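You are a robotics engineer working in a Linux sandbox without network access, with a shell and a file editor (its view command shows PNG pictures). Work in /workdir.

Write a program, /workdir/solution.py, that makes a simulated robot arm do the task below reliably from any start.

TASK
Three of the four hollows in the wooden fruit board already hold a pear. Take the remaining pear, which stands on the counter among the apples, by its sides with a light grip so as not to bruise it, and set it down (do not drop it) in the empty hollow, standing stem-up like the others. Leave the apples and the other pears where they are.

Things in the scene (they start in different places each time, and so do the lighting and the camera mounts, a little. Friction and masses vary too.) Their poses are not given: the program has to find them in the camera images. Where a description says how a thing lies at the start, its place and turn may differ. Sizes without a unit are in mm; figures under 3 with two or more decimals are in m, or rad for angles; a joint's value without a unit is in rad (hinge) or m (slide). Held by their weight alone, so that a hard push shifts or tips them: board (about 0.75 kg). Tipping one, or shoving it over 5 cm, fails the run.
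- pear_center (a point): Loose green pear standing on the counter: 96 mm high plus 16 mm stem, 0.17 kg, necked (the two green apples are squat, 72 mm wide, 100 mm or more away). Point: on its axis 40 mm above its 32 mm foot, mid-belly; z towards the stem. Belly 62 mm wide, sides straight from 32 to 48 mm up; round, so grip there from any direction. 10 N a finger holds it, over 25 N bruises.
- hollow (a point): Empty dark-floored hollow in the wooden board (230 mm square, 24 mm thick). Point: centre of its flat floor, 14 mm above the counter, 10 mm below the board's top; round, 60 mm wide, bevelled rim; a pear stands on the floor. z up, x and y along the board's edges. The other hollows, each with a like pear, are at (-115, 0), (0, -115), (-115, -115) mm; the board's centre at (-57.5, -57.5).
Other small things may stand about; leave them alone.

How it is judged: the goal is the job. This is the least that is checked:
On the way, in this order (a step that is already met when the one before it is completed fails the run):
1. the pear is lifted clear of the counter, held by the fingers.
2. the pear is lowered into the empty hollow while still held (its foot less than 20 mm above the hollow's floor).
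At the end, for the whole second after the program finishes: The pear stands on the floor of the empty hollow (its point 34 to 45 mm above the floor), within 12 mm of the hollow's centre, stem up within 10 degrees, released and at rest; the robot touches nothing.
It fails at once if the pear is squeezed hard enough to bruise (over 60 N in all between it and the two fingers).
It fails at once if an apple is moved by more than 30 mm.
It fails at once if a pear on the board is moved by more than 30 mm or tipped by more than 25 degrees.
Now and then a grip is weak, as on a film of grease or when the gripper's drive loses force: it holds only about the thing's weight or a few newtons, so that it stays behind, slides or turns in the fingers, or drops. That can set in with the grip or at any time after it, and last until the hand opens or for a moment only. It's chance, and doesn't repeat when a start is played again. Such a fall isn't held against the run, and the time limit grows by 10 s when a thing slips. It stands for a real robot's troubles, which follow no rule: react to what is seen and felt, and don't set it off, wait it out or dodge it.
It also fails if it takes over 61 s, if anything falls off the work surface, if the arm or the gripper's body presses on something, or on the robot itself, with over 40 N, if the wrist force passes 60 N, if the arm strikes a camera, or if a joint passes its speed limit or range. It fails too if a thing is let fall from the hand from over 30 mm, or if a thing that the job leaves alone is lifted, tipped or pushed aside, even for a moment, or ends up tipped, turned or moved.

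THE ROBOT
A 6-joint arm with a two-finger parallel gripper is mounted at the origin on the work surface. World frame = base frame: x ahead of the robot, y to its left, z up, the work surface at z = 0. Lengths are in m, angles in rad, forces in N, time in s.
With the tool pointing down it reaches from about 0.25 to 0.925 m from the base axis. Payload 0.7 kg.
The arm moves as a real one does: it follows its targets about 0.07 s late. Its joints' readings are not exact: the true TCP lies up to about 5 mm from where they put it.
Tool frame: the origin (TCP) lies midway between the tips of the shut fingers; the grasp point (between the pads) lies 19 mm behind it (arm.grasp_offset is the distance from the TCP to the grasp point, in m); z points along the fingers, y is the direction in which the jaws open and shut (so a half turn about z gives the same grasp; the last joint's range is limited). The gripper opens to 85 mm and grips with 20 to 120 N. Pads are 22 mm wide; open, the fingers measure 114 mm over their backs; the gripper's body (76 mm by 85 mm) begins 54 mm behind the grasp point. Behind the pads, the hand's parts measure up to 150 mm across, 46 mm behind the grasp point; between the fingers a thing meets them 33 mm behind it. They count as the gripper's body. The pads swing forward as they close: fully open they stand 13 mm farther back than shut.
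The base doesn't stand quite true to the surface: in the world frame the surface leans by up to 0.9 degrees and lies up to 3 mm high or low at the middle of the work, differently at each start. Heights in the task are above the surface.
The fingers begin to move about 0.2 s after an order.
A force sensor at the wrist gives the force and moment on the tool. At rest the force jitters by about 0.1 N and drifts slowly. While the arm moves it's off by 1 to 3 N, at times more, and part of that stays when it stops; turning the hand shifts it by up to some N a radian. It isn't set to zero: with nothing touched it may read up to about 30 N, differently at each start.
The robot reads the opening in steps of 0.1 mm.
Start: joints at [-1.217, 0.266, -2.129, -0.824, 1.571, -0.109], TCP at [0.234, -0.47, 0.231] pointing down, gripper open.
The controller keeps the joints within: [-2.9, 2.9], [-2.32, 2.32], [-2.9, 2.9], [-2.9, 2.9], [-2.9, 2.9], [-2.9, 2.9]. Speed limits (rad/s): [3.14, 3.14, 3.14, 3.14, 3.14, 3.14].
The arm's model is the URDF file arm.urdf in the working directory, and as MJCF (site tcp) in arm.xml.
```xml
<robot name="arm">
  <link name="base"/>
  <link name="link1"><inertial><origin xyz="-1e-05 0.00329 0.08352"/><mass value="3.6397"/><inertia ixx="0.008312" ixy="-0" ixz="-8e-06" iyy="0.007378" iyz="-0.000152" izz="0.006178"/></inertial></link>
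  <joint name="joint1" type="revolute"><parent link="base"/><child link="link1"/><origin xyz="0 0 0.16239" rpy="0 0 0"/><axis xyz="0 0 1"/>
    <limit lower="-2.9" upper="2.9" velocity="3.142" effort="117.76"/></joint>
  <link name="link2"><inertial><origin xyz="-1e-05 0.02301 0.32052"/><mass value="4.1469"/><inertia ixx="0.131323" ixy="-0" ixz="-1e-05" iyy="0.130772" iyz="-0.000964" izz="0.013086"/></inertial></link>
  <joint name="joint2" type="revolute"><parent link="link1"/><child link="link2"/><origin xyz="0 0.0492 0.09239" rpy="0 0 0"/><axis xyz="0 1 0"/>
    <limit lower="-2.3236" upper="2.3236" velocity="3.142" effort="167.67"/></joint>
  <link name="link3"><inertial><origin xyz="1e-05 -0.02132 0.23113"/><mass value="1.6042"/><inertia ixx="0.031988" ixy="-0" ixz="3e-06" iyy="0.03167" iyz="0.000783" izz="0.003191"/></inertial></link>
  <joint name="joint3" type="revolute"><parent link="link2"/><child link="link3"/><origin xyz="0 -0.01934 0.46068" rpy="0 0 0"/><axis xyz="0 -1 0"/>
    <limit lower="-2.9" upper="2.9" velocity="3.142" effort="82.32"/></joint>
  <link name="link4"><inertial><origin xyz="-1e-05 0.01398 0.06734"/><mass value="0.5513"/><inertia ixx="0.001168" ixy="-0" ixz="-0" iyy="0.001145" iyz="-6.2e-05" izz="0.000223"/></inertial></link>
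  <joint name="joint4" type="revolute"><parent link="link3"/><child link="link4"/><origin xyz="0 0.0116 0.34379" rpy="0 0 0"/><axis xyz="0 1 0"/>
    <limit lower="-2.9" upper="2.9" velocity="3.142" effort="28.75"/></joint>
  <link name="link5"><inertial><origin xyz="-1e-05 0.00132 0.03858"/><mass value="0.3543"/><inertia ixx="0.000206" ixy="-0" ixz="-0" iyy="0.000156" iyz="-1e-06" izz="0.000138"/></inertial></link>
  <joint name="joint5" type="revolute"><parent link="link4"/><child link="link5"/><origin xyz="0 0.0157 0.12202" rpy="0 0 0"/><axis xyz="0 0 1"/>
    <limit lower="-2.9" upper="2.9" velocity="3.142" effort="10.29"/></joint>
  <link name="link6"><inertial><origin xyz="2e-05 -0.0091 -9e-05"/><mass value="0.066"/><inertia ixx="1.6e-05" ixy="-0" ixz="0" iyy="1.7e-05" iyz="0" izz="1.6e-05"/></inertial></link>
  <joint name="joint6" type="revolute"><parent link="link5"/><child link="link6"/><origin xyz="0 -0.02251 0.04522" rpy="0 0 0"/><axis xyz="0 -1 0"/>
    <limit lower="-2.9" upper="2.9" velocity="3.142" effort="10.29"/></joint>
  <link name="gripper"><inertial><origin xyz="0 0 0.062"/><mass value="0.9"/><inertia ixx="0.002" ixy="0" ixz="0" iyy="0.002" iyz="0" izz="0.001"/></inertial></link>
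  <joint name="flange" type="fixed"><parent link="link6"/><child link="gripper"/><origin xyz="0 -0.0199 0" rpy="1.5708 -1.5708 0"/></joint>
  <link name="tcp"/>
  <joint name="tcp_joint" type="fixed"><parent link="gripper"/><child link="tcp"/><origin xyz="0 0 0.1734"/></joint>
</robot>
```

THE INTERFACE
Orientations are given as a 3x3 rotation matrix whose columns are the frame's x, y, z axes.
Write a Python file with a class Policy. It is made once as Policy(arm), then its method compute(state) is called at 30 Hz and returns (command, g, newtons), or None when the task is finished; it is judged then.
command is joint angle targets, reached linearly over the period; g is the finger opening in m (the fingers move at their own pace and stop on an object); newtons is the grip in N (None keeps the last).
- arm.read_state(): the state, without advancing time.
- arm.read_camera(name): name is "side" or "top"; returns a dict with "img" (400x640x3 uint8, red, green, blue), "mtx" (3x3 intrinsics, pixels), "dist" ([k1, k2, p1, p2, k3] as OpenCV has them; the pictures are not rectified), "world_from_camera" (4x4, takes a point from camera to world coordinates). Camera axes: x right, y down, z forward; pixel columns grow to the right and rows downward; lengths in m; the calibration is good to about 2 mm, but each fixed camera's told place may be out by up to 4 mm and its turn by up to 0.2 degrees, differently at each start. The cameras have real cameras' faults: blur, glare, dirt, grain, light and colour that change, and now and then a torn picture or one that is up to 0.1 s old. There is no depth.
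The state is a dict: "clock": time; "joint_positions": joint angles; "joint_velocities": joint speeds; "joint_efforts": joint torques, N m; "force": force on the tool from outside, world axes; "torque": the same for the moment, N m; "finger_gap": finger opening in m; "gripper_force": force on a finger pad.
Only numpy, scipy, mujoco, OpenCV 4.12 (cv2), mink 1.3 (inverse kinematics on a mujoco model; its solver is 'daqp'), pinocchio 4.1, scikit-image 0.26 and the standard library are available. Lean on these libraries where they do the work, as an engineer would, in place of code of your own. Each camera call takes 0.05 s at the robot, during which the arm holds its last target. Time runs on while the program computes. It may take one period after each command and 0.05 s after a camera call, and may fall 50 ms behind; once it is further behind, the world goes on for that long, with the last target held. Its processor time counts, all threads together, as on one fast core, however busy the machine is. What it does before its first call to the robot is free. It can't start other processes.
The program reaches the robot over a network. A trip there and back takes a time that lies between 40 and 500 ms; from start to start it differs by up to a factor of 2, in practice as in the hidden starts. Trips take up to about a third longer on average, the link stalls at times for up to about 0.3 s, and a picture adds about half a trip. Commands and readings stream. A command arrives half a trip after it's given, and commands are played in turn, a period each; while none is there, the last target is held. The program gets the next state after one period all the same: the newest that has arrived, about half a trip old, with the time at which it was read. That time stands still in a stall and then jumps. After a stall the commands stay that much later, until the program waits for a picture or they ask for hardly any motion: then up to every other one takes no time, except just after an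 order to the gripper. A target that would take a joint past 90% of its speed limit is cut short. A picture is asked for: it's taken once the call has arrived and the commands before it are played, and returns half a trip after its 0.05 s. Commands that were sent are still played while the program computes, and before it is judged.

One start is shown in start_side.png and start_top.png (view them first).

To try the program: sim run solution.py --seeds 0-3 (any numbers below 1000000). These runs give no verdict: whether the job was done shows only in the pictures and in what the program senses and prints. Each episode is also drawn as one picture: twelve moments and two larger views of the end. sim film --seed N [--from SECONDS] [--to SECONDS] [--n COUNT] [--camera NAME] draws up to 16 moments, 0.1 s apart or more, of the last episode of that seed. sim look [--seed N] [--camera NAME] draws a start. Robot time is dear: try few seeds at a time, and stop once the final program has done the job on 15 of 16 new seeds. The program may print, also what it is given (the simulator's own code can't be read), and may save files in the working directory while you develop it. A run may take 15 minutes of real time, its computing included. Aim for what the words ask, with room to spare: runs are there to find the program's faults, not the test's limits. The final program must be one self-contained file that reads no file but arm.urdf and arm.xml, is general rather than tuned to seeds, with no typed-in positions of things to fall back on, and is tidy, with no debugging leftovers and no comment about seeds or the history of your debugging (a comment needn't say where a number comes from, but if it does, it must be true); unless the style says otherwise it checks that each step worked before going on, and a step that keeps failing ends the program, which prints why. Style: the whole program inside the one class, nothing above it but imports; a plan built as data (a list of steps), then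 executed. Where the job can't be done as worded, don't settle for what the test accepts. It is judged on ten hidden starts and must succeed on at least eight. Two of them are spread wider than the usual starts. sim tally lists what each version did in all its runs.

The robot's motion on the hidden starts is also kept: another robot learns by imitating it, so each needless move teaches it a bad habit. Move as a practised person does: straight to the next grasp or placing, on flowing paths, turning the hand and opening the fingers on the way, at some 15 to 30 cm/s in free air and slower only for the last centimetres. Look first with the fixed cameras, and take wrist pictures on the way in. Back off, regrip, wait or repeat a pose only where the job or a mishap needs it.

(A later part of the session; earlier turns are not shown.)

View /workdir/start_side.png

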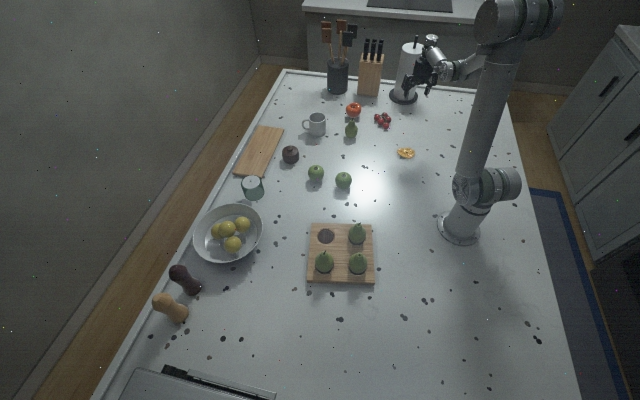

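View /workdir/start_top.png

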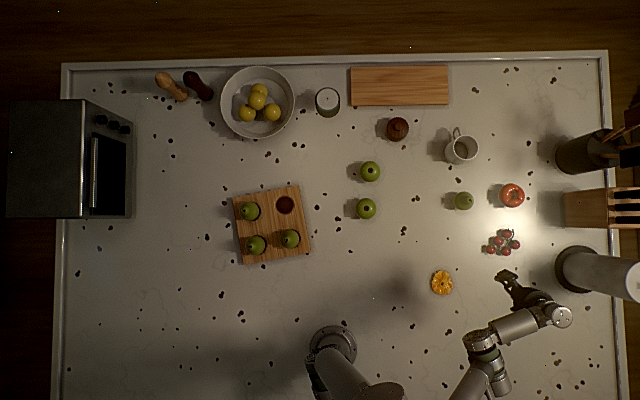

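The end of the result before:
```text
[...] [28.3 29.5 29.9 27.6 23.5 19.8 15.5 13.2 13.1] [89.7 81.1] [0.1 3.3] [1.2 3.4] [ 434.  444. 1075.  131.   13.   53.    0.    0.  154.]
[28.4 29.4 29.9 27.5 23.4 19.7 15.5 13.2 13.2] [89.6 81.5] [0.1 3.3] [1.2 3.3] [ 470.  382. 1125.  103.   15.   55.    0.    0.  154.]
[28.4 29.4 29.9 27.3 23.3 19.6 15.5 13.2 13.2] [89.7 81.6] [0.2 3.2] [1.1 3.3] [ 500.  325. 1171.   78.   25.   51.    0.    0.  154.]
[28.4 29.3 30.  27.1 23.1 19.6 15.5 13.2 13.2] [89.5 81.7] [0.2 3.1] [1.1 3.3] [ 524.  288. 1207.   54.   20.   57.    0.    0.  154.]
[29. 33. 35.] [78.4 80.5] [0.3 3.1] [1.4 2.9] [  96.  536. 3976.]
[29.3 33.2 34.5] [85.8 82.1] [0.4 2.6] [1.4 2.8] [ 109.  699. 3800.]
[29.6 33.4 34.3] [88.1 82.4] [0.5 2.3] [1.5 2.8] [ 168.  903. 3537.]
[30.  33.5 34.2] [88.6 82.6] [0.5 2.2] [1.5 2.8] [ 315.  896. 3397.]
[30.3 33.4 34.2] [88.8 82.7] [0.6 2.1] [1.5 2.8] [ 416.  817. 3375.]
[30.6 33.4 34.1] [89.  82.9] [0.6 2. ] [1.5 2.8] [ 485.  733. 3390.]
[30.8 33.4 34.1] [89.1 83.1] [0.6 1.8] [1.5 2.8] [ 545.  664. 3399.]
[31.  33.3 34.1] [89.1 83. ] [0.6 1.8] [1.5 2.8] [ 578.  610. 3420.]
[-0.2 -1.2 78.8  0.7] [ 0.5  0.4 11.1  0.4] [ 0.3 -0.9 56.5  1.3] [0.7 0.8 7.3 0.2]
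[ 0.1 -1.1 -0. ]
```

```bash
cd /workdir; cat > solution.py <<'E'
from types import SimpleNamespace

import cv2
import mink
import mujoco
import numpy as np
from scipy import ndimage
from scipy.interpolate import BSpline, CubicSpline
from scipy.optimize import least_squares
from scipy.spatial import cKDTree
from scipy.spatial.distance import cdist
from scipy.spatial.transform import Rotation, Slerp
from skimage.feature import peak_local_max


class Policy:
    """Stands the loose pear in the empty hollow of the fruit board.

    Things are found by colour and located by fitting their outlines in both
    fixed cameras. The pear is taller than the hand is deep, so its belly is
    gripped with the hand slanted. The job is a list of steps; a step whose
    check fails raises Mishap, and a recovery list takes over.

    A pose is (point, axes). The hand's pose is that of the grasp point; the
    pear's is that of the middle of its belly, with z towards the stem.
    """

    class Mishap(Exception):
        """A step did not work; the message says why."""

    PLAN = ["survey", "choose_grasp", "reach", "grip", "carry", "line_up", "set_down",
            "release", "withdraw", "inspect"]
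    RECOVERY = ["let_go", "find_pear"] + PLAN[1:]
    MAX_MISHAPS = 5

    PERIOD = 1 / 30
    UP = np.array([0.0, 0.0, 1.0])
    AREA = (0.10, 0.95, -0.75, 0.75)  # x and y range of the charts of the counter
    CELL = 0.005

    # Fruit as strings of balls: (height above the belly's middle, radius).
    PEAR = np.array([[-15, 28.3], [-9, 29.7], [-1, 30], [5, 28], [13, 24], [21, 20],
                     [29, 15.5], [36, 13.5], [42, 12.7]]) / 1000
    STEM = np.array([[64, 10]]) / 1000
    APPLE = np.array([[-9, 30.5], [-3, 33.4], [2, 34.2]]) / 1000
    PEAR_MID, PEAR_WIDTH, APPLE_MID = 0.040, 0.062, 0.036
    FLOOR, BOARD_TOP, BOARD_HALF, PITCH = 0.014, 0.024, 0.115, 0.115

    OPEN, GRIP_FORCE = 0.085, 20.0
    SLANTS = np.radians([50, 65])  # between the hand's axis and the pear's
    HOVER = 0.018  # of the pear's foot over the hollow's floor while it is lined up
    SPEED, ACCELERATION, JOINT_SPEED = 0.28, 0.7, 1.5
    TOUCH_SPEED, TOUCH_FORCE, BUMP_FORCE = 0.010, 2.0, 15.0

    def __init__(self, arm):
        self.arm = arm
        self.model = mujoco.MjModel.from_xml_path("arm.xml")
        self.kinematics = mink.Configuration(self.model)
        self.ik_task = mink.FrameTask("tcp", "site", position_cost=1.0, orientation_cost=0.3)
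        self.ik_limits = [mink.ConfigurationLimit(self.model, min_distance_from_limits=0.1),
                          mink.VelocityLimit(self.model, {f"joint{i}": 0.5 for i in range(1, 7)})]
        x0, x1, y0, y1 = self.AREA
        x, y = np.mgrid[x0:x1:self.CELL, y0:y1:self.CELL]
        self.grid = np.stack([x, y, np.zeros_like(x)], -1)
        self.camera_fix = {"top": np.zeros(6), "side": np.zeros(6)}
        self.plane = np.zeros(3)  # the counter's height and its slopes along x and y
        self.opening = self.OPEN
        self.state = self.home = self.target = self.hollow = None
        self.commands = self._execute()

    def compute(self, state):
        self.state = state
        return next(self.commands, None)

    def _execute(self):
        self.home = self.target = np.array(self.state["joint_positions"])
        steps, mishaps = list(self.PLAN), 0
        while steps:
            step = steps.pop(0)
            try:
                yield from getattr(self, "_" + step)() or ()
            except self.Mishap as mishap:
                mishaps += 1
                print(f"{self.state['clock']:.1f} s, {step}: {mishap}")
                if mishaps > self.MAX_MISHAPS:
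                    print(f"Giving up after {mishaps} failed steps, the last being {step}.")
                    return
                steps = list(self.PLAN if self.hollow is None else self.RECOVERY)
        print("The pear stands in the hollow.")

    # ------------------------------------------------------------------ steps

    def _survey(self):
        """Finds the board, the fruit and whatever else stands about."""
        views = self._look()
        board = self._find_board(views)
        pear, apples = self._find_loose_fruit(views, board[0])
        sightings = [[b.centre, *self._seats(b.centre, b.axes), *(fruit[i].centre for fruit in (pear, *apples))]
                     for i, b in enumerate(board)]
        heights = ([self.FLOOR] + [self.FLOOR + self.PEAR_MID] * 3 + [self.PEAR_MID]
                   + [self.APPLE_MID] * len(apples))
        points = self._reconcile(views, np.array(sightings), np.array(heights))
        self.level = self._turn_onto(self.UP, self._unit(np.r_[-self.plane[1:], 1]))
        self.hollow, self.board_axes = points[0], self.level @ board[0].axes
        self.pear = points[4], self.level
        self.others = np.vstack([self._pear_balls((seat, self.level)) for seat in points[1:4]]
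                                + [np.r_[apple, 0.040] for apple in points[5:]])
        self.clutter = self._find_clutter(views)

    def _choose_grasp(self):
        """Picks the sides to take and to set the pear from, and the paths between."""
        centre, axes = self.pear
        seat = self.hollow + self.PEAR_MID * self.level[:, 2]
        standing = axes[2, 2] > 0.95
        options = []
        for slant in self.SLANTS[:1] if standing else self.SLANTS:
            for flip in (0, np.pi):
                sides = Rotation.from_euler(
                    "ZYZ", [[turn, np.pi - slant, flip] for turn in np.radians(range(0, 360, 15))]).as_matrix()
                picks, places = self._stances(centre, axes @ sides), self._stances(seat, self.level @ sides)
                for pick in picks:
                    reach = pick.cost + 0.5 * self._effort(self.target, pick.joints) + slant
                    options += [(reach + place.cost + self._effort(pick.joints, place.joints), pick, place)
                                for place in places]
        options.sort(key=lambda option: option[0])
        best, reaches = None, {}
        for _, pick, place in options[:12]:
            if id(pick) not in reaches:
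                reaches[id(pick)] = self._reach_path(pick.pose)
            reach = reaches[id(pick)]
            if reach is None:
                continue
            in_hand = self._relative(pick.pose, self.pear)
            hover = place.pose[0] + self.HOVER * self.UP, place.pose[1]
            carry = self._carry_path(reach.joints[-1], hover, in_hand)
            if carry is not None and (best is None or min(reach.room, carry.room) > best[0]):
                best = min(reach.room, carry.room), reach, carry, in_hand
                if best[0] > 0.006:
                    break
        if best is None or best[0] < -0.005:
            raise self.Mishap("there is no clear way to take the pear to the hollow")
        _, self.reach_path, self.carry_path, self.in_hand = best

    def _reach(self):
        targets = self._timed(self.reach_path.joints, gentle_end=True)
        # The fingers start late, so they are told to shut just before the hand arrives.
        yield from self._follow(targets[:-3])
        self.opening = 0.0
        yield from self._follow(targets[-3:])

    def _grip(self):
        gaps = []
        for _ in range(75):
            yield self._command()
            gaps.append(self.state["finger_gap"])
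            if self.state["gripper_force"] > 0.4 * self.GRIP_FORCE and np.ptp(gaps[-3:]) < 0.0005:
                break
            if gaps[-1] < self.OPEN - 0.01 and len(gaps) > 10 and np.ptp(gaps[-10:]) < 0.0005:
                break
        self.grip_gap = gaps[-1]
        if abs(self.grip_gap - self.PEAR_WIDTH) > 0.007:
            raise self.Mishap(f"the fingers stopped at {1000 * self.grip_gap:.0f} mm, not on the pear's belly")

    def _carry(self):
        yield from self._follow(self._timed(self.carry_path.joints, gentle_end=True), holding=True)

    def _line_up(self):
        """Sees how the pear sits in the hand and works out where the hand must go."""
        yield from self._hold(3)
        seen = self._see_held_pear()
        hand = self._hand(self.target)
        if seen is not None:
            self.in_hand = self._relative(hand, (seen.centre, seen.axes))
        centre, axes = self._compose(hand, self.in_hand)
        turn = np.eye(3)
        if axes[:, 2] @ self.level[:, 2] < np.cos(np.radians(7)):
            turn = self._turn_onto(axes[:, 2], self.level[:, 2])
        seat = self.hollow + self.PEAR_MID * self.level[:, 2]
        self.place = seat + turn @ (hand[0] - centre), turn @ hand[1]

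    def _set_down(self):
        """Lowers the pear, the last millimetres slowly, until the floor is felt."""
        point, axes = self.place
        start = self._hand(self.target)[0]
        above = point + max(start[2] - point[2] - 0.005, 0.010) * self.UP
        path = self._path(self.target, [above, point + 0.005 * self.UP, point - 0.008 * self.UP], axes, (0.0, 0.4))
        if path is None:
            raise self.Mishap("the arm cannot bring the pear upright into the hollow")
        heights = path.points[:, 2] - point[2]
        targets = self._timed(path.joints, limit=self.TOUCH_SPEED + 3.0 * np.clip(heights - 0.004, 0, 0.015))
        lifts = []
        for target in targets + targets[-1:] * 6:
            self.target = target
            yield self._command()
            self._check_hold()
            lifts.append(self.state["force"][2])
            if len(lifts) > 8 and lifts[-1] - np.median(lifts[-12:-3]) > self.TOUCH_FORCE:
                touched = np.array(self.state["joint_positions"])
                yield from self._follow(np.linspace(self.target, touched, 4)[1:])
                return

    def _release(self):
        self.opening = self.OPEN
        for _ in range(60):
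            yield self._command()
            if self.state["finger_gap"] > self.PEAR_WIDTH + 0.008:
                return
        raise self.Mishap("the fingers did not open")

    def _withdraw(self):
        point, axes = self._hand(self.target)
        away = self._way_out(axes)
        path = self._path(self.target, [point + 0.06 * away, point + 0.13 * away], axes)
        if path is None:
            raise self.Mishap("the hand cannot back away from the pear")
        yield from self._follow(self._timed(path.joints))

    def _inspect(self):
        seat = self.hollow + self.PEAR_MID * self.level[:, 2]
        seen = self._fit_pear(self._look(), [(seat, self.level)])
        if seen.match < 0.4:
            raise self.Mishap("the pear is not seen standing in the hollow")
        off, lean = np.linalg.norm((seen.centre - seat)[:2]), self._lean(seen.axes)
        if off > 0.011 or lean > 12:
            raise self.Mishap(f"the pear is {1000 * off:.0f} mm off the centre and leans {lean:.0f} degrees")

    def _let_go(self):
        """After a mishap: puts down a pear that is still held, and frees the hand."""
        if self.opening == self.OPEN:
            return
        yield from self._release()
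        yield from self._withdraw()

    def _find_pear(self):
        """Finds the pear at rest, standing or lying; moves the arm aside if it hides it."""
        last = None
        for attempt in range(8):
            seen = self._search_pear(self._look())
            if seen is not None and last is not None and np.linalg.norm(seen.centre - last.centre) < 0.002:
                self.pear = seen.centre, self.level if self._lean(seen.axes) < 10 else seen.axes
                return
            if seen is None and not np.allclose(self.target, self.home, atol=0.05):
                yield from self._clear_view()
            last = seen
        raise self.Mishap("the pear is not seen at rest")

    def _clear_view(self):
        start, (end, _) = self._hand(self.target)[0], self._hand(self.home)
        raised = self._solve((np.r_[start[:2], max(start[2], end[2])], self._hand(self.target)[1]), self.target)
        corners = np.array([self.target, self.target if raised is None else raised, self.home])
        yield from self._follow(self._timed(self._curve(corners)))

    # ---------------------------------------------------------------- moving

    def _command(self):
        return self.target, self.opening, self.GRIP_FORCE

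    def _hold(self, periods):
        for _ in range(periods):
            yield self._command()

    def _follow(self, targets, holding=False):
        """Plays joint targets; brakes along them on a bump or if the pear slips."""
        forces = []
        for index, target in enumerate(targets):
            self.target = target
            yield self._command()
            forces.append(self.state["force"])
            try:
                if np.linalg.norm(forces[-1] - np.median(forces[-20:], axis=0)) > self.BUMP_FORCE:
                    raise self.Mishap("the hand met something")
                if holding:
                    self._check_hold()
            except self.Mishap:
                for ahead in index + np.cumsum(np.linspace(0.85, 0.15, 6)):
                    self.target = np.array([np.interp(ahead, range(len(targets)), q) for q in np.transpose(targets)])
                    yield self._command()
                raise

    def _check_hold(self):
        if self.state["finger_gap"] < self.grip_gap - 0.006:
            raise self.Mishap("the pear slipped in the fingers")

    def _timed(self, joints, gentle_end=False, limit=np.inf):
        """Turns a joint path into one target per period, within the speed limits."""
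        points = np.array([self._hand(q)[0] for q in joints])
        lengths = np.maximum(np.linalg.norm(np.diff(points, axis=0), axis=1),
                             np.abs(np.diff(joints, axis=0)).max(1) * self.SPEED / self.JOINT_SPEED)
        knots = np.r_[0, np.cumsum(lengths + 1e-7)]
        along = np.linspace(0, knots[-1], 300)
        speed = np.interp(along, knots, np.minimum(np.full(len(knots), self.SPEED), limit))
        if gentle_end:
            speed = np.minimum(speed, 0.04 + 3.5 * (along[-1] - along))
        speed[[0, -1]] = 0
        speed = np.sqrt((speed ** 2 + 2 * self.ACCELERATION * np.abs(along - along[:, None])).min(1))
        times = np.r_[0, np.cumsum(2 * np.diff(along) / (speed[1:] + speed[:-1]))]
        progress = np.interp(np.arange(-1, times[-1] / self.PERIOD + 2) * self.PERIOD, times, along)
        return list(CubicSpline(knots, joints)(ndimage.uniform_filter1d(progress, 5, mode="nearest")))

    # -------------------------------------------------------------- planning

    def _stances(self, point, choices):
        """The reachable hand poses about a point, each with a cost for lack of room."""
        stances = []
        for axes in choices:
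            joints = self._solve((point, axes), self._seed(point, axes)) if axes[2, 2] < -0.3 else None
            if joints is not None:
                room, spare = self._room(joints, self.OPEN)
                cost = 100 * max(0.022 - room, 0) + 30 * max(0.030 - spare, 0)
                if room > -0.005:
                    stances.append(SimpleNamespace(pose=(point, axes), joints=joints, cost=cost))
        return stances

    @staticmethod
    def _effort(start, end):
        return np.abs(end - start) @ [0.3, 0.3, 0.3, 0.4, 0.4, 0.4] + 5 * max(abs(end[5] - start[5]) - 2.4, 0)

    def _way_out(self, axes):
        return self._unit(self.UP - axes[:, 2])

    def _reach_path(self, goal):
        start, (point, axes) = self._hand(self.target)[0], goal
        away = self._way_out(axes)

        def attempt(rise):
            entry = point + (0.12 + rise) * away
            corners = [(start + entry) / 2 + rise * self.UP, entry, point + 0.06 * away, point]
            return self._path(self.target, corners, axes, (0.0, -0.07))

        def room(joints, at):
            close = np.linalg.norm(at - point) < 0.08
            return self._room(joints, self.OPEN, avoid=None if close else self._pear_balls(self.pear))

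        return self._lowest(attempt, room, (0.0, 0.04, 0.08))

    def _carry_path(self, joints, goal, in_hand):
        start, (point, axes) = self._hand(joints)[0], goal
        span = (point - start) * [1, 1, 0]

        def attempt(rise):
            height = max(start[2], point[2]) + rise
            up, down = np.r_[start[:2], height], np.r_[point[:2], height]
            corners = [(start + up) / 2, up + 0.05 * span, (up + down) / 2, down - 0.05 * span, (down + point) / 2, point]
            return self._path(joints, corners, axes, (0.03, -0.03))

        def room(joints, at):
            lifted = np.linalg.norm(at - start) > 0.02 and np.linalg.norm(at - point) > 0.01
            return self._room(joints, self.PEAR_WIDTH, in_hand if lifted else None)

        return self._lowest(attempt, room, (0.035, 0.06, 0.085, 0.11, 0.14))

    def _lowest(self, attempt, room, rises):
        """The lowest path that has room to spare on the way, or else the roomiest."""
        best = None
        for rise in rises:
            path = attempt(rise)
            if path is None:
                break
            rooms, spares = np.array([room(q, at) for q, at in zip(path.joints, path.points)]).T
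            from_ends = cdist(path.points, path.points[[0, -1]]).min(1)
            wanted = np.minimum(0.3 * from_ends, 0.02)
            path.room = rooms.min()
            path.margin = min((rooms - wanted).min(), (spares - wanted)[from_ends > 0.06].min(initial=1))
            if best is None or path.margin > best.margin + 0.002:
                best = path
            if path.margin > 0:
                break
        return best

    def _path(self, joints, corners, axes, turning=(0.0, 1.0)):
        """A joint path that rounds the corners and turns the hand on the way.

        turning is where the turn starts (a distance) and where it ends: a share
        of the path or, if negative, a distance before its end.
        """
        start, start_axes = self._hand(joints)
        points = self._curve(np.vstack([start, corners]))
        along = np.r_[0, np.cumsum(np.linalg.norm(np.diff(points, axis=0), axis=1))]
        first = min(turning[0], 0.25 * along[-1])
        last = along[-1] * turning[1] if turning[1] > 0 else max(along[-1] + turning[1], 0.5 * along[-1])
        share = np.clip((along - first) / (last - first), 0, 1)
        turns = Slerp([0, 1], Rotation.from_matrix([start_axes, axes]))(share ** 2 * (3 - 2 * share)).as_matrix()
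        solved = [joints]
        for pose in zip(points[1:], turns[1:]):
            solved.append(self._solve(pose, solved[-1]))
            if solved[-1] is None:
                return None
        return SimpleNamespace(points=points, joints=np.array(solved))

    @staticmethod
    def _curve(corners):
        degree = min(3, len(corners) - 1)
        knots = np.r_[[0] * degree, np.linspace(0, 1, len(corners) - degree + 1), [1] * degree]
        return BSpline(knots, corners, degree)(np.linspace(0, 1, 32))

    def _room(self, joints, gap, in_hand=None, avoid=None):
        """Clearance of the robot and its load: from known things, and from the clutter."""
        balls = self._robot_balls(joints, gap)
        moving, trunk = balls[:-8], balls[-8:]
        if in_hand is not None:
            moving = np.vstack([moving, self._pear_balls(self._compose(self._hand(joints), in_hand))])
        things = np.vstack([self.others, trunk] + ([] if avoid is None else [avoid]))
        centres, radii = moving[:, :3], moving[:, 3]
        to_things = (cdist(centres, things[:, :3]) - things[:, 3]).min(1)
        on_board = (centres - self.hollow) @ self.board_axes + [self.PITCH / 2, self.PITCH / 2, self.FLOOR]
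        to_board = np.linalg.norm(
            np.maximum(np.abs(on_board) - [self.BOARD_HALF, self.BOARD_HALF, self.BOARD_TOP], 0), axis=1)
        to_counter = centres[:, 2] - self._surface(centres)
        known = np.min([to_things, to_board, to_counter], axis=0) - radii
        clutter = self.clutter.query(centres, distance_upper_bound=0.1)[0] - radii
        return known.min(), min(clutter.min(), 0.1)

    def _robot_balls(self, joints, gap):
        """The robot as balls (x, y, z, radius); the last eight are its base and upper arm."""
        point, axes = self._hand(joints)
        half, back = gap / 2, 0.013 * (gap / self.OPEN) ** 2.5
        finger = [[half + 0.005, 0.009 - back, 0.011], [half + 0.005, -0.006 - back, 0.012],
                  [half + 0.005, -0.022 - back, 0.014], [half + 0.018, -0.046, 0.015],
                  [0.6 * half + 0.008, -0.052, 0.019], [0.4 * half + 0.032, -0.070, 0.018]]
        hand = np.array([[0, side * y, z, r] for y, z, r in finger for side in (-1, 1)]
                        + [[0, 0, z, 0.042] for z in (-0.09, -0.11, -0.13, -0.16)])
        hand[:, :3] = point + hand[:, :3] @ axes.T
        _, _, shoulder, elbow, wrist1, wrist2, wrist3, _ = self.kinematics.data.xpos
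        limbs = [(wrist3 + 0.04 * -axes[:, 2], wrist3, 2, 0.038), (wrist2, wrist1, 4, 0.038),
                 (wrist1, elbow, 8, 0.052), (0.05 * self.UP, shoulder, 3, 0.075),
                 (0.8 * shoulder + 0.2 * elbow, elbow, 5, 0.07)]
        return np.vstack([hand] + [np.c_[np.linspace(a, b, n), np.full(n, r)] for a, b, n, r in limbs])

    def _pear_balls(self, pose):
        balls = np.vstack([self.PEAR[[0, 2, 4, 6, 8]], self.STEM])
        return np.c_[pose[0] + balls[:, :1] * pose[1][:, 2], balls[:, 1] + 0.001]

    # ------------------------------------------------------------ kinematics

    def _hand(self, joints):
        self.kinematics.update(joints)
        tcp = self.kinematics.data.site("tcp")
        axes = tcp.xmat.reshape(3, 3).copy()
        return tcp.xpos - self.arm.grasp_offset * axes[:, 2], axes

    def _seed(self, point, axes):
        """The starting posture, swung towards the point and with the jaws turned to suit."""
        joints = self.home.copy()
        joints[0] = np.arctan2(point[1], point[0])
        turn = self._hand(joints)[1].T @ axes
        twist = np.arctan2(turn[1, 0] - turn[0, 1], turn[0, 0] + turn[1, 1])
        joints[5] = np.clip((joints[5] + twist + np.pi) % (2 * np.pi) - np.pi, -2.75, 2.75)
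        return joints

    def _solve(self, pose, joints):
        point, axes = pose
        self.ik_task.set_target(mink.SE3.from_rotation_and_translation(
            mink.SO3.from_matrix(axes), point + self.arm.grasp_offset * axes[:, 2]))
        self.kinematics.update(joints)
        for _ in range(10):
            step = mink.solve_ik(self.kinematics, [self.ik_task], 1.0, "daqp", damping=1e-6, limits=self.ik_limits)
            self.kinematics.integrate_inplace(step, 1.0)
            if np.abs(step).max() < 0.02:
                break
        if np.abs(self.ik_task.compute_error(self.kinematics)).max() > 0.001:
            return None
        return self.kinematics.q

    @staticmethod
    def _compose(outer, inner):
        return outer[0] + outer[1] @ inner[0], outer[1] @ inner[1]

    @staticmethod
    def _relative(outer, pose):
        return outer[1].T @ (pose[0] - outer[0]), outer[1].T @ pose[1]

    @staticmethod
    def _unit(vectors):
        return vectors / (np.linalg.norm(vectors, axis=-1, keepdims=True) + 1e-12)

    @staticmethod
    def _turn_onto(direction, onto):
        return Rotation.align_vectors([onto], [direction])[0].as_matrix()

    def _lean(self, axes):
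        return np.degrees(np.arccos(np.clip(axes[:, 2] @ self.level[:, 2], -1, 1)))

    def _surface(self, points):
        return self.plane[0] + (points[..., 0] - 0.5) * self.plane[1] + points[..., 1] * self.plane[2]

    # -------------------------------------------------------- finding things

    def _find_board(self, views):
        """A dark spot in wood with three pears about it; returns its fit in each view."""
        fruit = np.sqrt(self._fruit_chart(views, self.FLOOR + self.PEAR_MID))
        wood = sum(self._chart(view, view.wood, self.BOARD_TOP, 0.01) for view in views) / 2
        dark = 0
        for view in views:
            inner, outer = (self._chart(view, view.colour[..., 0], self.FLOOR, blur) for blur in (0.012, 0.030))
            dark = dark + (outer - inner) / (outer + 0.05)
        spots = self._peaks(dark * (wood > 0.02), 0.025, 25)
        if not len(spots):
            raise self.Mishap("no hollow is seen")
        turns = Rotation.from_euler("z", np.arange(0, 360, 2)[:, None], degrees=True).as_matrix()

        def about(chart, offsets):
            return self._at(chart, spots[:, None, None] + self.PITCH * np.array(offsets) @ turns.transpose(0, 2, 1))

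        score = (about(fruit, [[-1, 0, 0], [0, -1, 0], [-1, -1, 0]]).prod(-1) * self._at(dark, spots)[:, None]
                 * np.sqrt(about(wood, [[-0.5, -0.5, 0], [-0.5, 0.2, 0], [0.2, -0.5, 0]]).mean(-1)))
        spot, turn = np.unravel_index(score.argmax(), score.shape)
        guess = spots[spot] + self.FLOOR * self.UP, turns[turn]
        fits = [self._fit([view], self._board_outline, guess, [0.02, 0.02, 0, 0, 0, 0.1]) for view in views]
        if min(fit.match for fit in fits) < 0.45:
            raise self.Mishap("the board is not seen clearly")
        return fits

    def _find_loose_fruit(self, views, board):
        """Tells the pear from the apples by outline; returns their fits in each view."""
        def fits(balls, centre):
            def outline(view, point, axes):
                return self._fruit_outline(view, balls, point, axes[:, 2])
            return [self._fit([view], outline, (centre, np.eye(3)), [0.02, 0.02, 0, 0, 0, 0]) for view in views]

        def match(pair):
            agree = np.linalg.norm(pair[0].centre - pair[1].centre) < 0.025
            return agree * (pair[0].match + pair[1].match) / 2

        chart = self._fruit_chart(views, self.PEAR_MID)
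        spots = self._peaks(chart, 0.04, 9)
        spots = spots[cdist(spots[:, :2], self._seats(board.centre, board.axes)[:, :2]).min(1) > 0.05]
        found = [SimpleNamespace(green=self._at(chart, spot), pear=fits(self.PEAR, spot + self.PEAR_MID * self.UP),
                                 apple=fits(self.APPLE, spot + self.APPLE_MID * self.UP)) for spot in spots]
        found.sort(key=lambda f: -np.sqrt(f.green) * max(match(f.pear), match(f.apple)) ** 2)
        found = sorted(found[:3], key=lambda f: match(f.apple) - match(f.pear))
        if not found or match(found[0].pear) < max(0.45, match(found[0].apple)):
            raise self.Mishap("the loose pear is not seen clearly")
        return found[0].pear, [f.apple for f in found[1:] if match(f.apple) > 0.45]

    def _reconcile(self, views, sightings, heights):
        """Adjusts the cameras' mounts and the counter's lean until both views agree."""
        pixels = [self._project(view, seen) for view, seen in zip(views, sightings)]
        spread = np.array(([0.0025] * 3 + [0.002] * 3) * 2 + [0.002, 0.008, 0.008])

        def place(x):
            fix = x[:15] * spread
            self.plane = fix[12:]
            for view, mount in zip(views, (fix[:6], fix[6:12])):
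                self.camera_fix[view.name] = mount
                self._mount(view)
            points = sightings[0] + np.c_[x[15:].reshape(-1, 2) / 1000, np.zeros(len(heights))]
            points[:, 2] = self._surface(points) + heights
            return points

        def misses(x):
            points = place(x)
            errors = [(self._project(view, points) - seen).ravel() / 0.3 for view, seen in zip(views, pixels)]
            return np.concatenate(errors + [x[:15]])

        return place(least_squares(misses, np.zeros(15 + 2 * len(heights)), loss="soft_l1", f_scale=2, ftol=1e-3).x)

    def _find_clutter(self, views):
        """Points that both cameras see as filled by something other than counter or fruit."""
        cells = self.grid[::2, ::2]
        space = np.concatenate([cells + z * self.UP for z in np.arange(0.03, 0.2, 0.015)])
        filled = np.ones(space.shape[:2], bool)
        known = np.vstack([self.others, self._pear_balls(self.pear), self._robot_balls(self.target, self.OPEN)])
        for view in views:
            light = view.colour[..., 0]
            counter = cv2.medianBlur(np.clip(100 * light, 0, 255).astype(np.uint8), 61) / 100
            mask = ((np.abs(light - counter) > 0.2 * counter)
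                    | (np.hypot(view.colour[..., 1], view.colour[..., 2]) > 0.25 * (light + 0.1))).astype(np.uint8)
            disc = cv2.getStructuringElement(cv2.MORPH_ELLIPSE, (7, 7))
            mask = cv2.morphologyEx(cv2.morphologyEx(mask, cv2.MORPH_CLOSE, disc), cv2.MORPH_OPEN, disc)
            filled &= self._sample(view, mask, space) > 0
        # A thing rests on the counter, so a column counts only up to its first gap.
        filled = np.logical_and.accumulate(filled.reshape(-1, *cells.shape[:2]))
        points = space.reshape(-1, 3)[filled.ravel()]
        on_board = (points - self.hollow) @ self.board_axes + self.PITCH / 2
        points = points[np.abs(on_board[:, :2]).max(1) > self.BOARD_HALF + 0.03]
        return cKDTree(points[(cdist(points[:, :2], known[:, :2]) - known[:, 3]).min(1) > 0.03 if len(points) else []])

    def _see_held_pear(self):
        """The pear's pose between the fingers, allowing that it slid or turned."""
        views = self._look()
        hand = self._hand(self.target)
        centre, axes = self._compose(hand, self.in_hand)
        seen = self._fit_pear(views, [(centre, axes)])
        if seen.match < 0.6 or self._lean(seen.axes) > 10:
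            turns = Rotation.from_rotvec(np.radians(range(-80, 81, 20))[:, None] * hand[1][:, 1]).as_matrix()
            other = self._fit_pear(views, [(centre - drop * self.UP, turn @ axes) for drop in (0, 0.014) for turn in turns])
            if other.match > seen.match + 0.05:
                seen = other
        return seen if seen.match > 0.4 else None

    def _search_pear(self, views):
        """The pear wherever it is, in any attitude; None unless it is in plain view."""
        poses = [np.eye(3)] + list(Rotation.from_euler(
            "ZY", [[turn, lean] for turn in range(0, 360, 45) for lean in (45, 95)], degrees=True).as_matrix())
        chart = np.maximum(self._fruit_chart(views, 0.035), self._fruit_chart(views, 0.055))
        chart[cdist(self.grid[..., :2].reshape(-1, 2), self.others[:, :2]).min(1).reshape(chart.shape) < 0.045] = 0
        for spot in self._peaks(chart, 0.04, 3):
            on_board = np.abs(((spot - self.hollow) @ self.board_axes)[:2] + self.PITCH / 2).max() < self.BOARD_HALF
            centre = spot + (self._surface(spot) + (0.055 if on_board else 0.035)) * self.UP
            seen = self._fit_pear(views, [(centre - 0.005 * axes[:, 2], axes) for axes in poses])
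            if seen.match > 0.55 and seen.points > 60:
                return seen
        return None

    def _fit_pear(self, views, guesses):
        """The best fit of the pear's unhidden outline, started from each guessed pose."""
        blocking = np.vstack([self.others, self._robot_balls(self.target, self.state["finger_gap"])])

        def outline(view, centre, axes):
            points, normals = self._fruit_outline(view, self.PEAR, centre, axes[:, 2])
            rays = self._unit(points + 0.002 * normals - view.eye)
            offsets = blocking[:, :3] - view.eye
            depth = rays @ offsets.T
            hidden = (((offsets ** 2).sum(1) - depth ** 2 < blocking[:, 3] ** 2)
                      & (depth < np.linalg.norm(centre - view.eye) + 0.02)).any(1)
            return points[~hidden], normals[~hidden]

        fits = [self._fit(views, outline, guess, [0.01] * 3 + [0.15] * 3) for guess in guesses]
        return max(fits, key=lambda fit: fit.match)

    # ------------------------------------------------------- fitting outlines

    def _fit(self, views, outline, guess, spread):
        """Moves a pose until its outline lies on the pictures' edges.

        spread is how far each shift and turn is expected to go; 0 locks it.
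        The result's match, 0 to 1, is the share of the outline that lies on an edge.
        """
        (centre, axes), moved = guess, np.zeros(6)
        prior = np.diag(1 / np.maximum(spread, 1e-6) ** 2)
        for span in (0.012, 0.010, 0.007, 0.005, 0.005):
            rows, gaps, weights = [], [], []
            for view in views:
                points, normals = outline(view, centre, axes)
                if len(points):
                    gap, strength = self._edges(view, points, normals, span)
                    rows.append(np.hstack([normals, np.cross(points - centre, normals)]))
                    gaps.append(gap)
                    weights.append(np.minimum(strength / max(np.median(strength), 0.04), 1))
            if sum(map(len, gaps)) < 12:
                return SimpleNamespace(centre=centre, axes=axes, match=0.0, points=0)
            rows, gaps, weights = np.vstack(rows), np.hstack(gaps), np.hstack(weights)
            step = np.zeros(6)
            for scale in (span / 2, span / 4, 0.0015):
                trust = weights / (1 + ((gaps - rows @ step) / scale) ** 2) / 0.002 ** 2
                step = np.linalg.solve(rows.T * trust @ rows + prior, rows.T @ (trust * gaps) - prior @ moved)
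            moved += step
            centre, axes = centre + step[:3], cv2.Rodrigues(step[3:])[0] @ axes
        match = np.mean(weights * np.exp(-0.5 * ((gaps - rows @ step) / 0.0015) ** 2))
        return SimpleNamespace(centre=centre, axes=axes, match=match, points=len(gaps))

    def _edges(self, view, points, normals, span):
        """Distance along each normal to the nearest strong colour edge, and its strength."""
        steps = np.arange(-span - 0.002, span + 0.0021, 0.001)
        profile = self._sample(view, view.colour, points[:, None] + steps[:, None] * normals[:, None])
        change = (profile[:, 4:] - profile[:, :-4]) * [0.3, 1.5, 1.0]
        strength = np.linalg.norm(change, axis=-1) / (profile[..., 0].mean(1, keepdims=True) + 0.2)
        steps = steps[2:-2]
        best = (strength * np.exp(-0.5 * (steps / span) ** 2)).argmax(1)
        weight = strength ** 4 * (np.abs(steps - steps[best, None]) < 0.0035) + 1e-12
        return weight @ steps / weight.sum(1), strength[np.arange(len(best)), best]

    def _fruit_outline(self, view, balls, centre, axis, count=48):
        """Points and outward normals on the silhouette of a string of balls."""
        ray = self._unit(centre - view.eye)
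        across = self._unit(np.cross(ray, view.axes[:, 1]))
        turn = np.linspace(0, 2 * np.pi, count, endpoint=False)[:, None]
        spokes = np.cos(turn) * across + np.sin(turn) * np.cross(ray, across)
        middles = centre + balls[:, :1] * axis
        scale = ((centre - view.eye) @ ray) / ((middles - view.eye) @ ray)
        flat = view.eye + (middles - view.eye) * scale[:, None] - centre
        along = spokes @ flat.T
        chord = (balls[:, 1] * scale) ** 2 - (flat ** 2).sum(1) + along ** 2
        extent = np.where(chord > 0, along + np.sqrt(np.abs(chord)), 0)
        outer = extent.argmax(1)
        normals = self._unit(spokes * extent.max(1)[:, None] - flat[outer])
        return middles[outer] + balls[outer, 1:] * normals, normals

    def _board_outline(self, view, hollow, axes):
        """Points and outward normals on the silhouettes of the board and its three pears."""
        parts = [self._fruit_outline(view, self.PEAR, seat, axes[:, 2], 24) for seat in self._seats(hollow, axes)]
        middle = hollow + axes @ [-self.PITCH / 2, -self.PITCH / 2, -self.FLOOR]
        for out in (axes[:, 0], axes[:, 1], -axes[:, 0], -axes[:, 1]):
            along = np.cross(axes[:, 2], out)
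            edge = middle + self.BOARD_HALF * out + np.linspace(-0.1, 0.1, 24)[:, None] * along
            if (view.eye - edge[0]) @ out < 0:
                edge += self.BOARD_TOP * axes[:, 2]
            normals = self._unit(np.cross(along, edge - view.eye))
            parts.append((edge, normals * np.sign(normals @ out)[:, None]))
        return tuple(np.vstack(part) for part in zip(*parts))

    def _seats(self, hollow, axes):
        offsets = self.PITCH * np.array([[-1, 0, 0], [0, -1, 0], [-1, -1, 0]]) + self.PEAR_MID * self.UP
        return hollow + offsets @ axes.T

    # --------------------------------------------------------------- pictures

    def _look(self):
        shots = {name: self.arm.read_camera(name) for name in ("top", "side")}
        self.state = self.arm.read_state()
        return [self._develop(name, shot) for name, shot in shots.items()]

    def _develop(self, name, shot):
        """Balances a picture on the grey counter and marks what is green and what is wood."""
        view = SimpleNamespace(name=name, mtx=shot["mtx"], dist=np.ravel(shot["dist"]), told=shot["world_from_camera"])
        self._mount(view)
        counter = self._sample(view, shot["img"], self.grid[10:-50:4, 40:-40:4]).reshape(-1, 3).astype(float)
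        counter = counter[(counter.min(1) > 2) & (counter.max(1) < 250)]
        if len(counter) < 50:
            raise self.Mishap(f"the {name} picture is blank")
        white = np.median(counter / counter.mean(1, keepdims=True), axis=0) * np.median(counter.mean(1))
        image = np.minimum(shot["img"].astype(np.float32) / white.astype(np.float32), float(255 / white.max()))
        # The colour's channels are brightness, green minus red, and green minus blue.
        colour = cv2.transform(cv2.GaussianBlur(image, (0, 0), 0.6), np.array([[1 / 3] * 3, [-1, 1, 0], [0, 1, -1]]))
        small = cv2.resize(colour, None, fx=0.25, fy=0.25, interpolation=cv2.INTER_AREA)
        grey = (np.hypot(small[..., 1], small[..., 2]) < 0.15 * small[..., 0]).astype(np.float32)
        cast = cv2.GaussianBlur(small * grey[..., None], (0, 0), 4) / (cv2.GaussianBlur(grey, (0, 0), 4) + 0.02)[..., None]
        colour[..., 1:] -= cv2.resize(cast, image.shape[1::-1])[..., 1:]
        over_red, over_blue = (colour[..., i] / (colour[..., 0] + 0.08) for i in (1, 2))
        view.colour = colour
        view.green = np.maximum(np.minimum(over_red + 0.2 * over_blue, 0.5 * over_blue), 0)
        view.wood = np.maximum(np.minimum(-over_red, over_blue), 0)
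        return view

    def _mount(self, view):
        fix = self.camera_fix[view.name]
        view.eye = view.told[:3, 3] + fix[:3]
        view.axes = cv2.Rodrigues(fix[3:])[0] @ view.told[:3, :3]

    @staticmethod
    def _project(view, points):
        local = (points - view.eye) @ view.axes
        x, y = local[..., 0] / local[..., 2], local[..., 1] / local[..., 2]
        k1, k2, p1, p2, k3 = view.dist
        r2 = x * x + y * y
        gain = 1 + r2 * (k1 + r2 * (k2 + r2 * k3))
        u = x * gain + 2 * p1 * x * y + p2 * (r2 + 2 * x * x)
        v = y * gain + 2 * p2 * x * y + p1 * (r2 + 2 * y * y)
        return np.stack([view.mtx[0, 0] * u + view.mtx[0, 2], view.mtx[1, 1] * v + view.mtx[1, 2]], -1)

    def _sample(self, view, image, points):
        pixels = self._project(view, points).astype(np.float32)
        return cv2.remap(image, pixels, None, cv2.INTER_LINEAR, borderMode=cv2.BORDER_REPLICATE)

    def _chart(self, view, layer, height, blur):
        """A layer of a picture laid out over the counter at a given height."""
        points = self.grid + (height + self._surface(self.grid))[..., None] * self.UP
        return cv2.GaussianBlur(self._sample(view, layer, points), (0, 0), blur / self.CELL)

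    def _fruit_chart(self, views, height):
        top, side = (self._chart(view, np.sqrt(view.green), height, 0.014) for view in views)
        return top * side

    def _peaks(self, chart, apart, count):
        return self.grid[tuple(peak_local_max(chart, min_distance=round(apart / self.CELL), num_peaks=count,
                                              exclude_border=False).T)]

    def _at(self, chart, points):
        cells = np.rint((points[..., :2] - self.grid[0, 0, :2]) / self.CELL).astype(int)
        cells = np.clip(cells, 0, np.array(chart.shape) - 1)
        return chart[cells[..., 0], cells[..., 1]]
E
cat > dev/tp.py <<'E'
import pickle,glob,numpy as np,cv2,time,sys
sys.path.insert(0,'.')
from solution import *
np.set_printoptions(precision=1,suppress=True,linewidth=200)
D=[pickle.load(open(f,'rb')) for f in sorted(glob.glob('data/c*.pkl'))]
class A:
    grasp_offset=.0187
    def __init__(s,d): s.d=dict(d['pics'][:2]);s.st=d['st']
    def read_camera(s,n): return s.d[n]
    def read_state(s): return s.st
tiles=[]
for i,d in enumerate(D):
    a=A(d);P=Policy(a);P.state=d['st'];P.home=P.target=d['st']['joint_positions'];t=time.process_time()
    try:
        P._survey();t1=time.process_time();P._choose_grasp();t2=time.process_time()
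    except P.Mishap as e: print(i,e);continue
    r,c=P.reach_path,P.carry_path
    az=lambda q:np.degrees(np.arctan2(*P._hand(q)[1][1::-1,2]))
    print(i,'t %.2f %.2f'%(t1-t,t2-t1),'plane',P.plane*1e3,'az %4.0f %4.0f'%(az(r.joints[-1]),az(c.joints[-1])),'room',np.array([r.room,r.margin,c.room,c.margin,*P._room(r.joints[-1],.085),*P._room(c.joints[-1],.085)])*1e3,'top %.3f'%c.points[:,2].max(),'T %.1f %.1f'%(len(P._timed(r.joints,True))/30,len(P._timed(c.joints,True))/30),r.joints[-1][3:],c.joints[-1][3:])
    v=P._develop('top',a.d['top']);im=a.d['top']['img'][...,::-1].copy()
    pts=P.clutter.data
    for p in pts[np.argsort(pts[:,2])]:
        cv2.circle(im,tuple(P._project(v,p*[1,1,0]).astype(int)),1,(255-int(p[2]*1300),0,int(p[2]*1300)),-1)
    for pa in (r,c):
        cv2.polylines(im,[P._project(v,pa.points*[1,1,0]).astype(np.int32)],False,(0,255,255))
        for b in P._robot_balls(pa.joints[-1],.085)[:22]: cv2.circle(im,tuple(P._project(v,b[:3]*[1,1,0]).astype(int)),int(b[3]*295),(0,255,0),1)
    tiles.append(im[50:350,130:590])
for k in range(len(tiles)//12):
  cv2.imwrite('pics/p%d.png'%k,np.vstack([np.hstack(tiles[12*k+j*3:12*k+j*3+3]) for j in range(4)]))
E
OMP_NUM_THREADS=1 python dev/tp.py
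```

View /workdir/pics/p0.png

```text
0 there is no clear way to take the pear to the hollow
1 there is no clear way to take the pear to the hollow
2 there is no clear way to take the pear to the hollow
3 there is no clear way to take the pear to the hollow
4 there is no clear way to take the pear to the hollow
5 there is no clear way to take the pear to the hollow
6 there is no clear way to take the pear to the hollow
7 there is no clear way to take the pear to the hollow
8 there is no clear way to take the pear to the hollow
9 there is no clear way to take the pear to the hollow
10 there is no clear way to take the pear to the hollow
11 there is no clear way to take the pear to the hollow
12 there is no clear way to take the pear to the hollow
13 there is no clear way to take the pear to the hollow
14 there is no clear way to take the pear to the hollow
15 there is no clear way to take the pear to the hollow
16 there is no clear way to take the pear to the hollow
17 there is no clear way to take the pear to the hollow
18 there is no clear way to take the pear to the hollow
19 there is no clear way to take the pear to the hollow
20 there is no clear way to take the pear to the hollow
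21 there is no clear way to take the pear to the hollow
22 there is no clear way to take the pear to the hollow
23 there is no clear way to take the pear to the hollow
```

```text
The path /workdir/pics/p0.png does not exist. Please provide a valid path.
```

```bash
cd /workdir; python - <<'E'
s=open('solution.py').read()
s=s.replace("moving, trunk = balls[:-8], balls[-8:]","moving, trunk = balls[:-14], balls[-8:]")
s=s.replace('''radius); the last eight are its base and upper arm."""''','''radius): hand and wrist, then forearm (6), base and upper arm (8)."""''')
s=s.replace("(wrist2, wrist1, 4, 0.038),\n                 (wrist1, elbow, 8, 0.052),","(wrist2, wrist1, 4, 0.038),\n                 (wrist1, wrist1, 1, 0.05), (wrist1, elbow, 6, 0.055),")
open('solution.py','w').write(s)
E
OMP_NUM_THREADS=1 python dev/tp.py
```

View /workdir/pics/p0.png

```text
0 t 0.18 0.08 plane [ 0.6 -0.6  5.9] az   30   75 room [17.5 17.5 15.6 11.9 17.5 66.5 28.5 35.4] top 0.109 T 2.4 2.5 [-2.4  2.4 -1.1] [-2.3  2.3 -0.9]
1 t 0.18 0.16 plane [-0.2  2.7 12.5] az   30  105 room [ 31.6 -19.   18.3 -44.7  31.6  21.6  34.1  58.1] top 0.160 T 1.9 3.3 [-1.5  2.4  1.4] [-1.2  2.4  1.3]
2 t 0.20 0.17 plane [ 0.1 -0.1 14.2] az   75  105 room [ 31.6 -18.4  17.6 -46.1  31.6   3.9  25.6  10.7] top 0.158 T 2.2 2.1 [-0.9  2.3  0.8] [-0.8  2.3  0.8]
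3 there is no clear way to take the pear to the hollow
4 t 0.20 0.16 plane [-0.1 -2.5  1. ] az   60   90 room [31.6 20.6 26.9 -5.8 31.6 28.6 37.6  4.9] top 0.212 T 2.5 2.4 [-1.1  2.4  1.4] [-0.9  2.4  1.2]
5 t 0.18 0.17 plane [ 0.  -1.1  2.8] az -150  150 room [  9.1 -10.4   9.1 -31.1   9.1  -3.   32.7  -9.7] top 0.212 T 2.7 2.9 [-0.2  1.  -0.6] [0.1 2.  0.4]
6 t 0.20 0.11 plane [ 0.1 -0.8 12.5] az   60  105 room [ 21.6  20.2  14.6   4.2  21.6  22.9  28.7 100. ] top 0.136 T 2.6 2.8 [-1.1  2.4  1.4] [-1.1  2.5  1.4]
7 t 0.19 0.15 plane [-0.   1.8  9.4] az  120  165 room [ 31.6   8.7  27.  -15.3  31.6  37.8  30.   84. ] top 0.213 T 1.9 3.1 [-0.2  1.7  0.1] [-0.1  1.9  0.2]
8 t 0.22 0.17 plane [-0.6 -3.8  3.6] az -120  -75 room [ 31.6 -19.8  27.   -0.1  31.6  -8.1  29.6 100. ] top 0.213 T 3.2 3.3 [-0.6  0.8 -1. ] [-0.6  0.9 -0.8]
9 t 0.19 0.17 plane [-0.3 -5.   8.4] az   90  105 room [ 31.6  -4.   27.  -12.9  31.6   7.5  39.6  14.6] top 0.212 T 3.0 2.4 [-0.5  2.3  0.9] [-0.8  2.3  0.8]
10 t 0.20 0.17 plane [ 0.4 -3.7  3.2] az -120  -75 room [ 31.6 -33.7  27.  -45.6  31.6 -12.5  28.8 100. ] top 0.214 T 3.1 3.4 [-0.7  0.8 -1.1] [-0.6  0.8 -0.9]
11 t 0.21 0.18 plane [ 0.  -0.5 -1.9] az   45  105 room [ 31.6 -11.3  26.7 -15.4  31.6  31.3  28.8 100. ] top 0.212 T 1.7 3.5 [-1.   2.4  1. ] [-1.2  2.4  1.2]
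12 t 0.20 0.10 plane [-0.1 -0.3  9.8] az   30   45 room [11.1 11.1 15.4 12.  11.1 54.2 39.6 52.1] top 0.108 T 2.8 1.6 [-2.6  2.2 -0.7] [-2.7  2.2 -0.6]
13 t 0.21 0.16 plane [0.4 0.3 2. ] az  -60  -15 room [ 31.6  -2.1  21.6  10.9  31.6  -9.8  39.6 100. ] top 0.183 T 3.3 2.5 [-2.2  0.8  1. ] [-2.3  0.9  0.8]
14 t 0.20 0.09 plane [ 0.1 -4.5  4.6] az   75   90 room [31.6 13.6 15.6 12.  31.6 24.4 28.7 82.1] top 0.108 T 3.3 1.8 [-1.1  2.4 -1.6] [-1.5  2.4 -1.6]
15 t 0.18 0.15 plane [ 0.1 -0.8 -4.7] az   30   60 room [13.4 -0.7 16.7 10.4 13.4 46.1 28.8 27.8] top 0.156 T 2.7 2.3 [-2.8  2.3 -0.8] [-2.2  2.2 -0.7]
16 t 0.19 0.15 plane [ 0.9  1.4 10.2] az  135  150 room [31.6 13.5 27.  -2.5 31.6 39.9 33.3 46.4] top 0.214 T 2.0 3.0 [0.  1.6 0. ] [0.2 1.9 0.3]
17 there is no clear way to take the pear to the hollow
18 t 0.18 0.16 plane [ 0.3  0.8 -1.9] az -180 -150 room [ 18.5 -16.1  15.6 -43.1  18.5  -2.5  29.6 100. ] top 0.107 T 2.3 2.6 [-0.2  1.2 -0.3] [ 0.3  1.4 -0.1]
19 t 0.20 0.16 plane [0.5 1.5 4.3] az   60   90 room [ 31.6 -11.6  14.6 -44.9  31.6  21.6  35.9  40.4] top 0.133 T 2.7 2.1 [-1.7  2.4  1.4] [-2.1  2.4  1.6]
20 t 0.20 0.20 plane [ 0.1  0.6 -2.4] az  165 -135 room [ 23.7  -3.4  26.7 -13.6  31.6   7.9  39.6 100. ] top 0.211 T 2.6 3.3 [ 0.2  1.4 -0.1] [ 0.2  1.4 -0.2]
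21 t 0.20 0.18 plane [-0.2 -0.3 -0.1] az  150 -120 room [ 22.7 -15.7  24.9   5.4  22.7   0.2  29.7  76.5] top 0.212 T 2.3 3.5 [-0.1  1.6  0. ] [ 0.4  1.3 -0.3]
22 t 0.20 0.15 plane [ 0.3 -0.1  3.7] az  165  120 room [22.6  8.8 27.  -8.4 22.6 11.2 29.  23.9] top 0.213 T 2.3 2.7 [-0.   1.4 -0.2] [-0.4  2.2  0.7]
23 t 0.21 0.16 plane [-0.   0.1  0.5] az   45   60 room [ 23.8  23.8  26.  -33.7  23.8  25.9  34.6  33.4] top 0.212 T 2.6 2.3 [-2.1  2.4 -1.3] [-2.3  2.4 -1. ]
```

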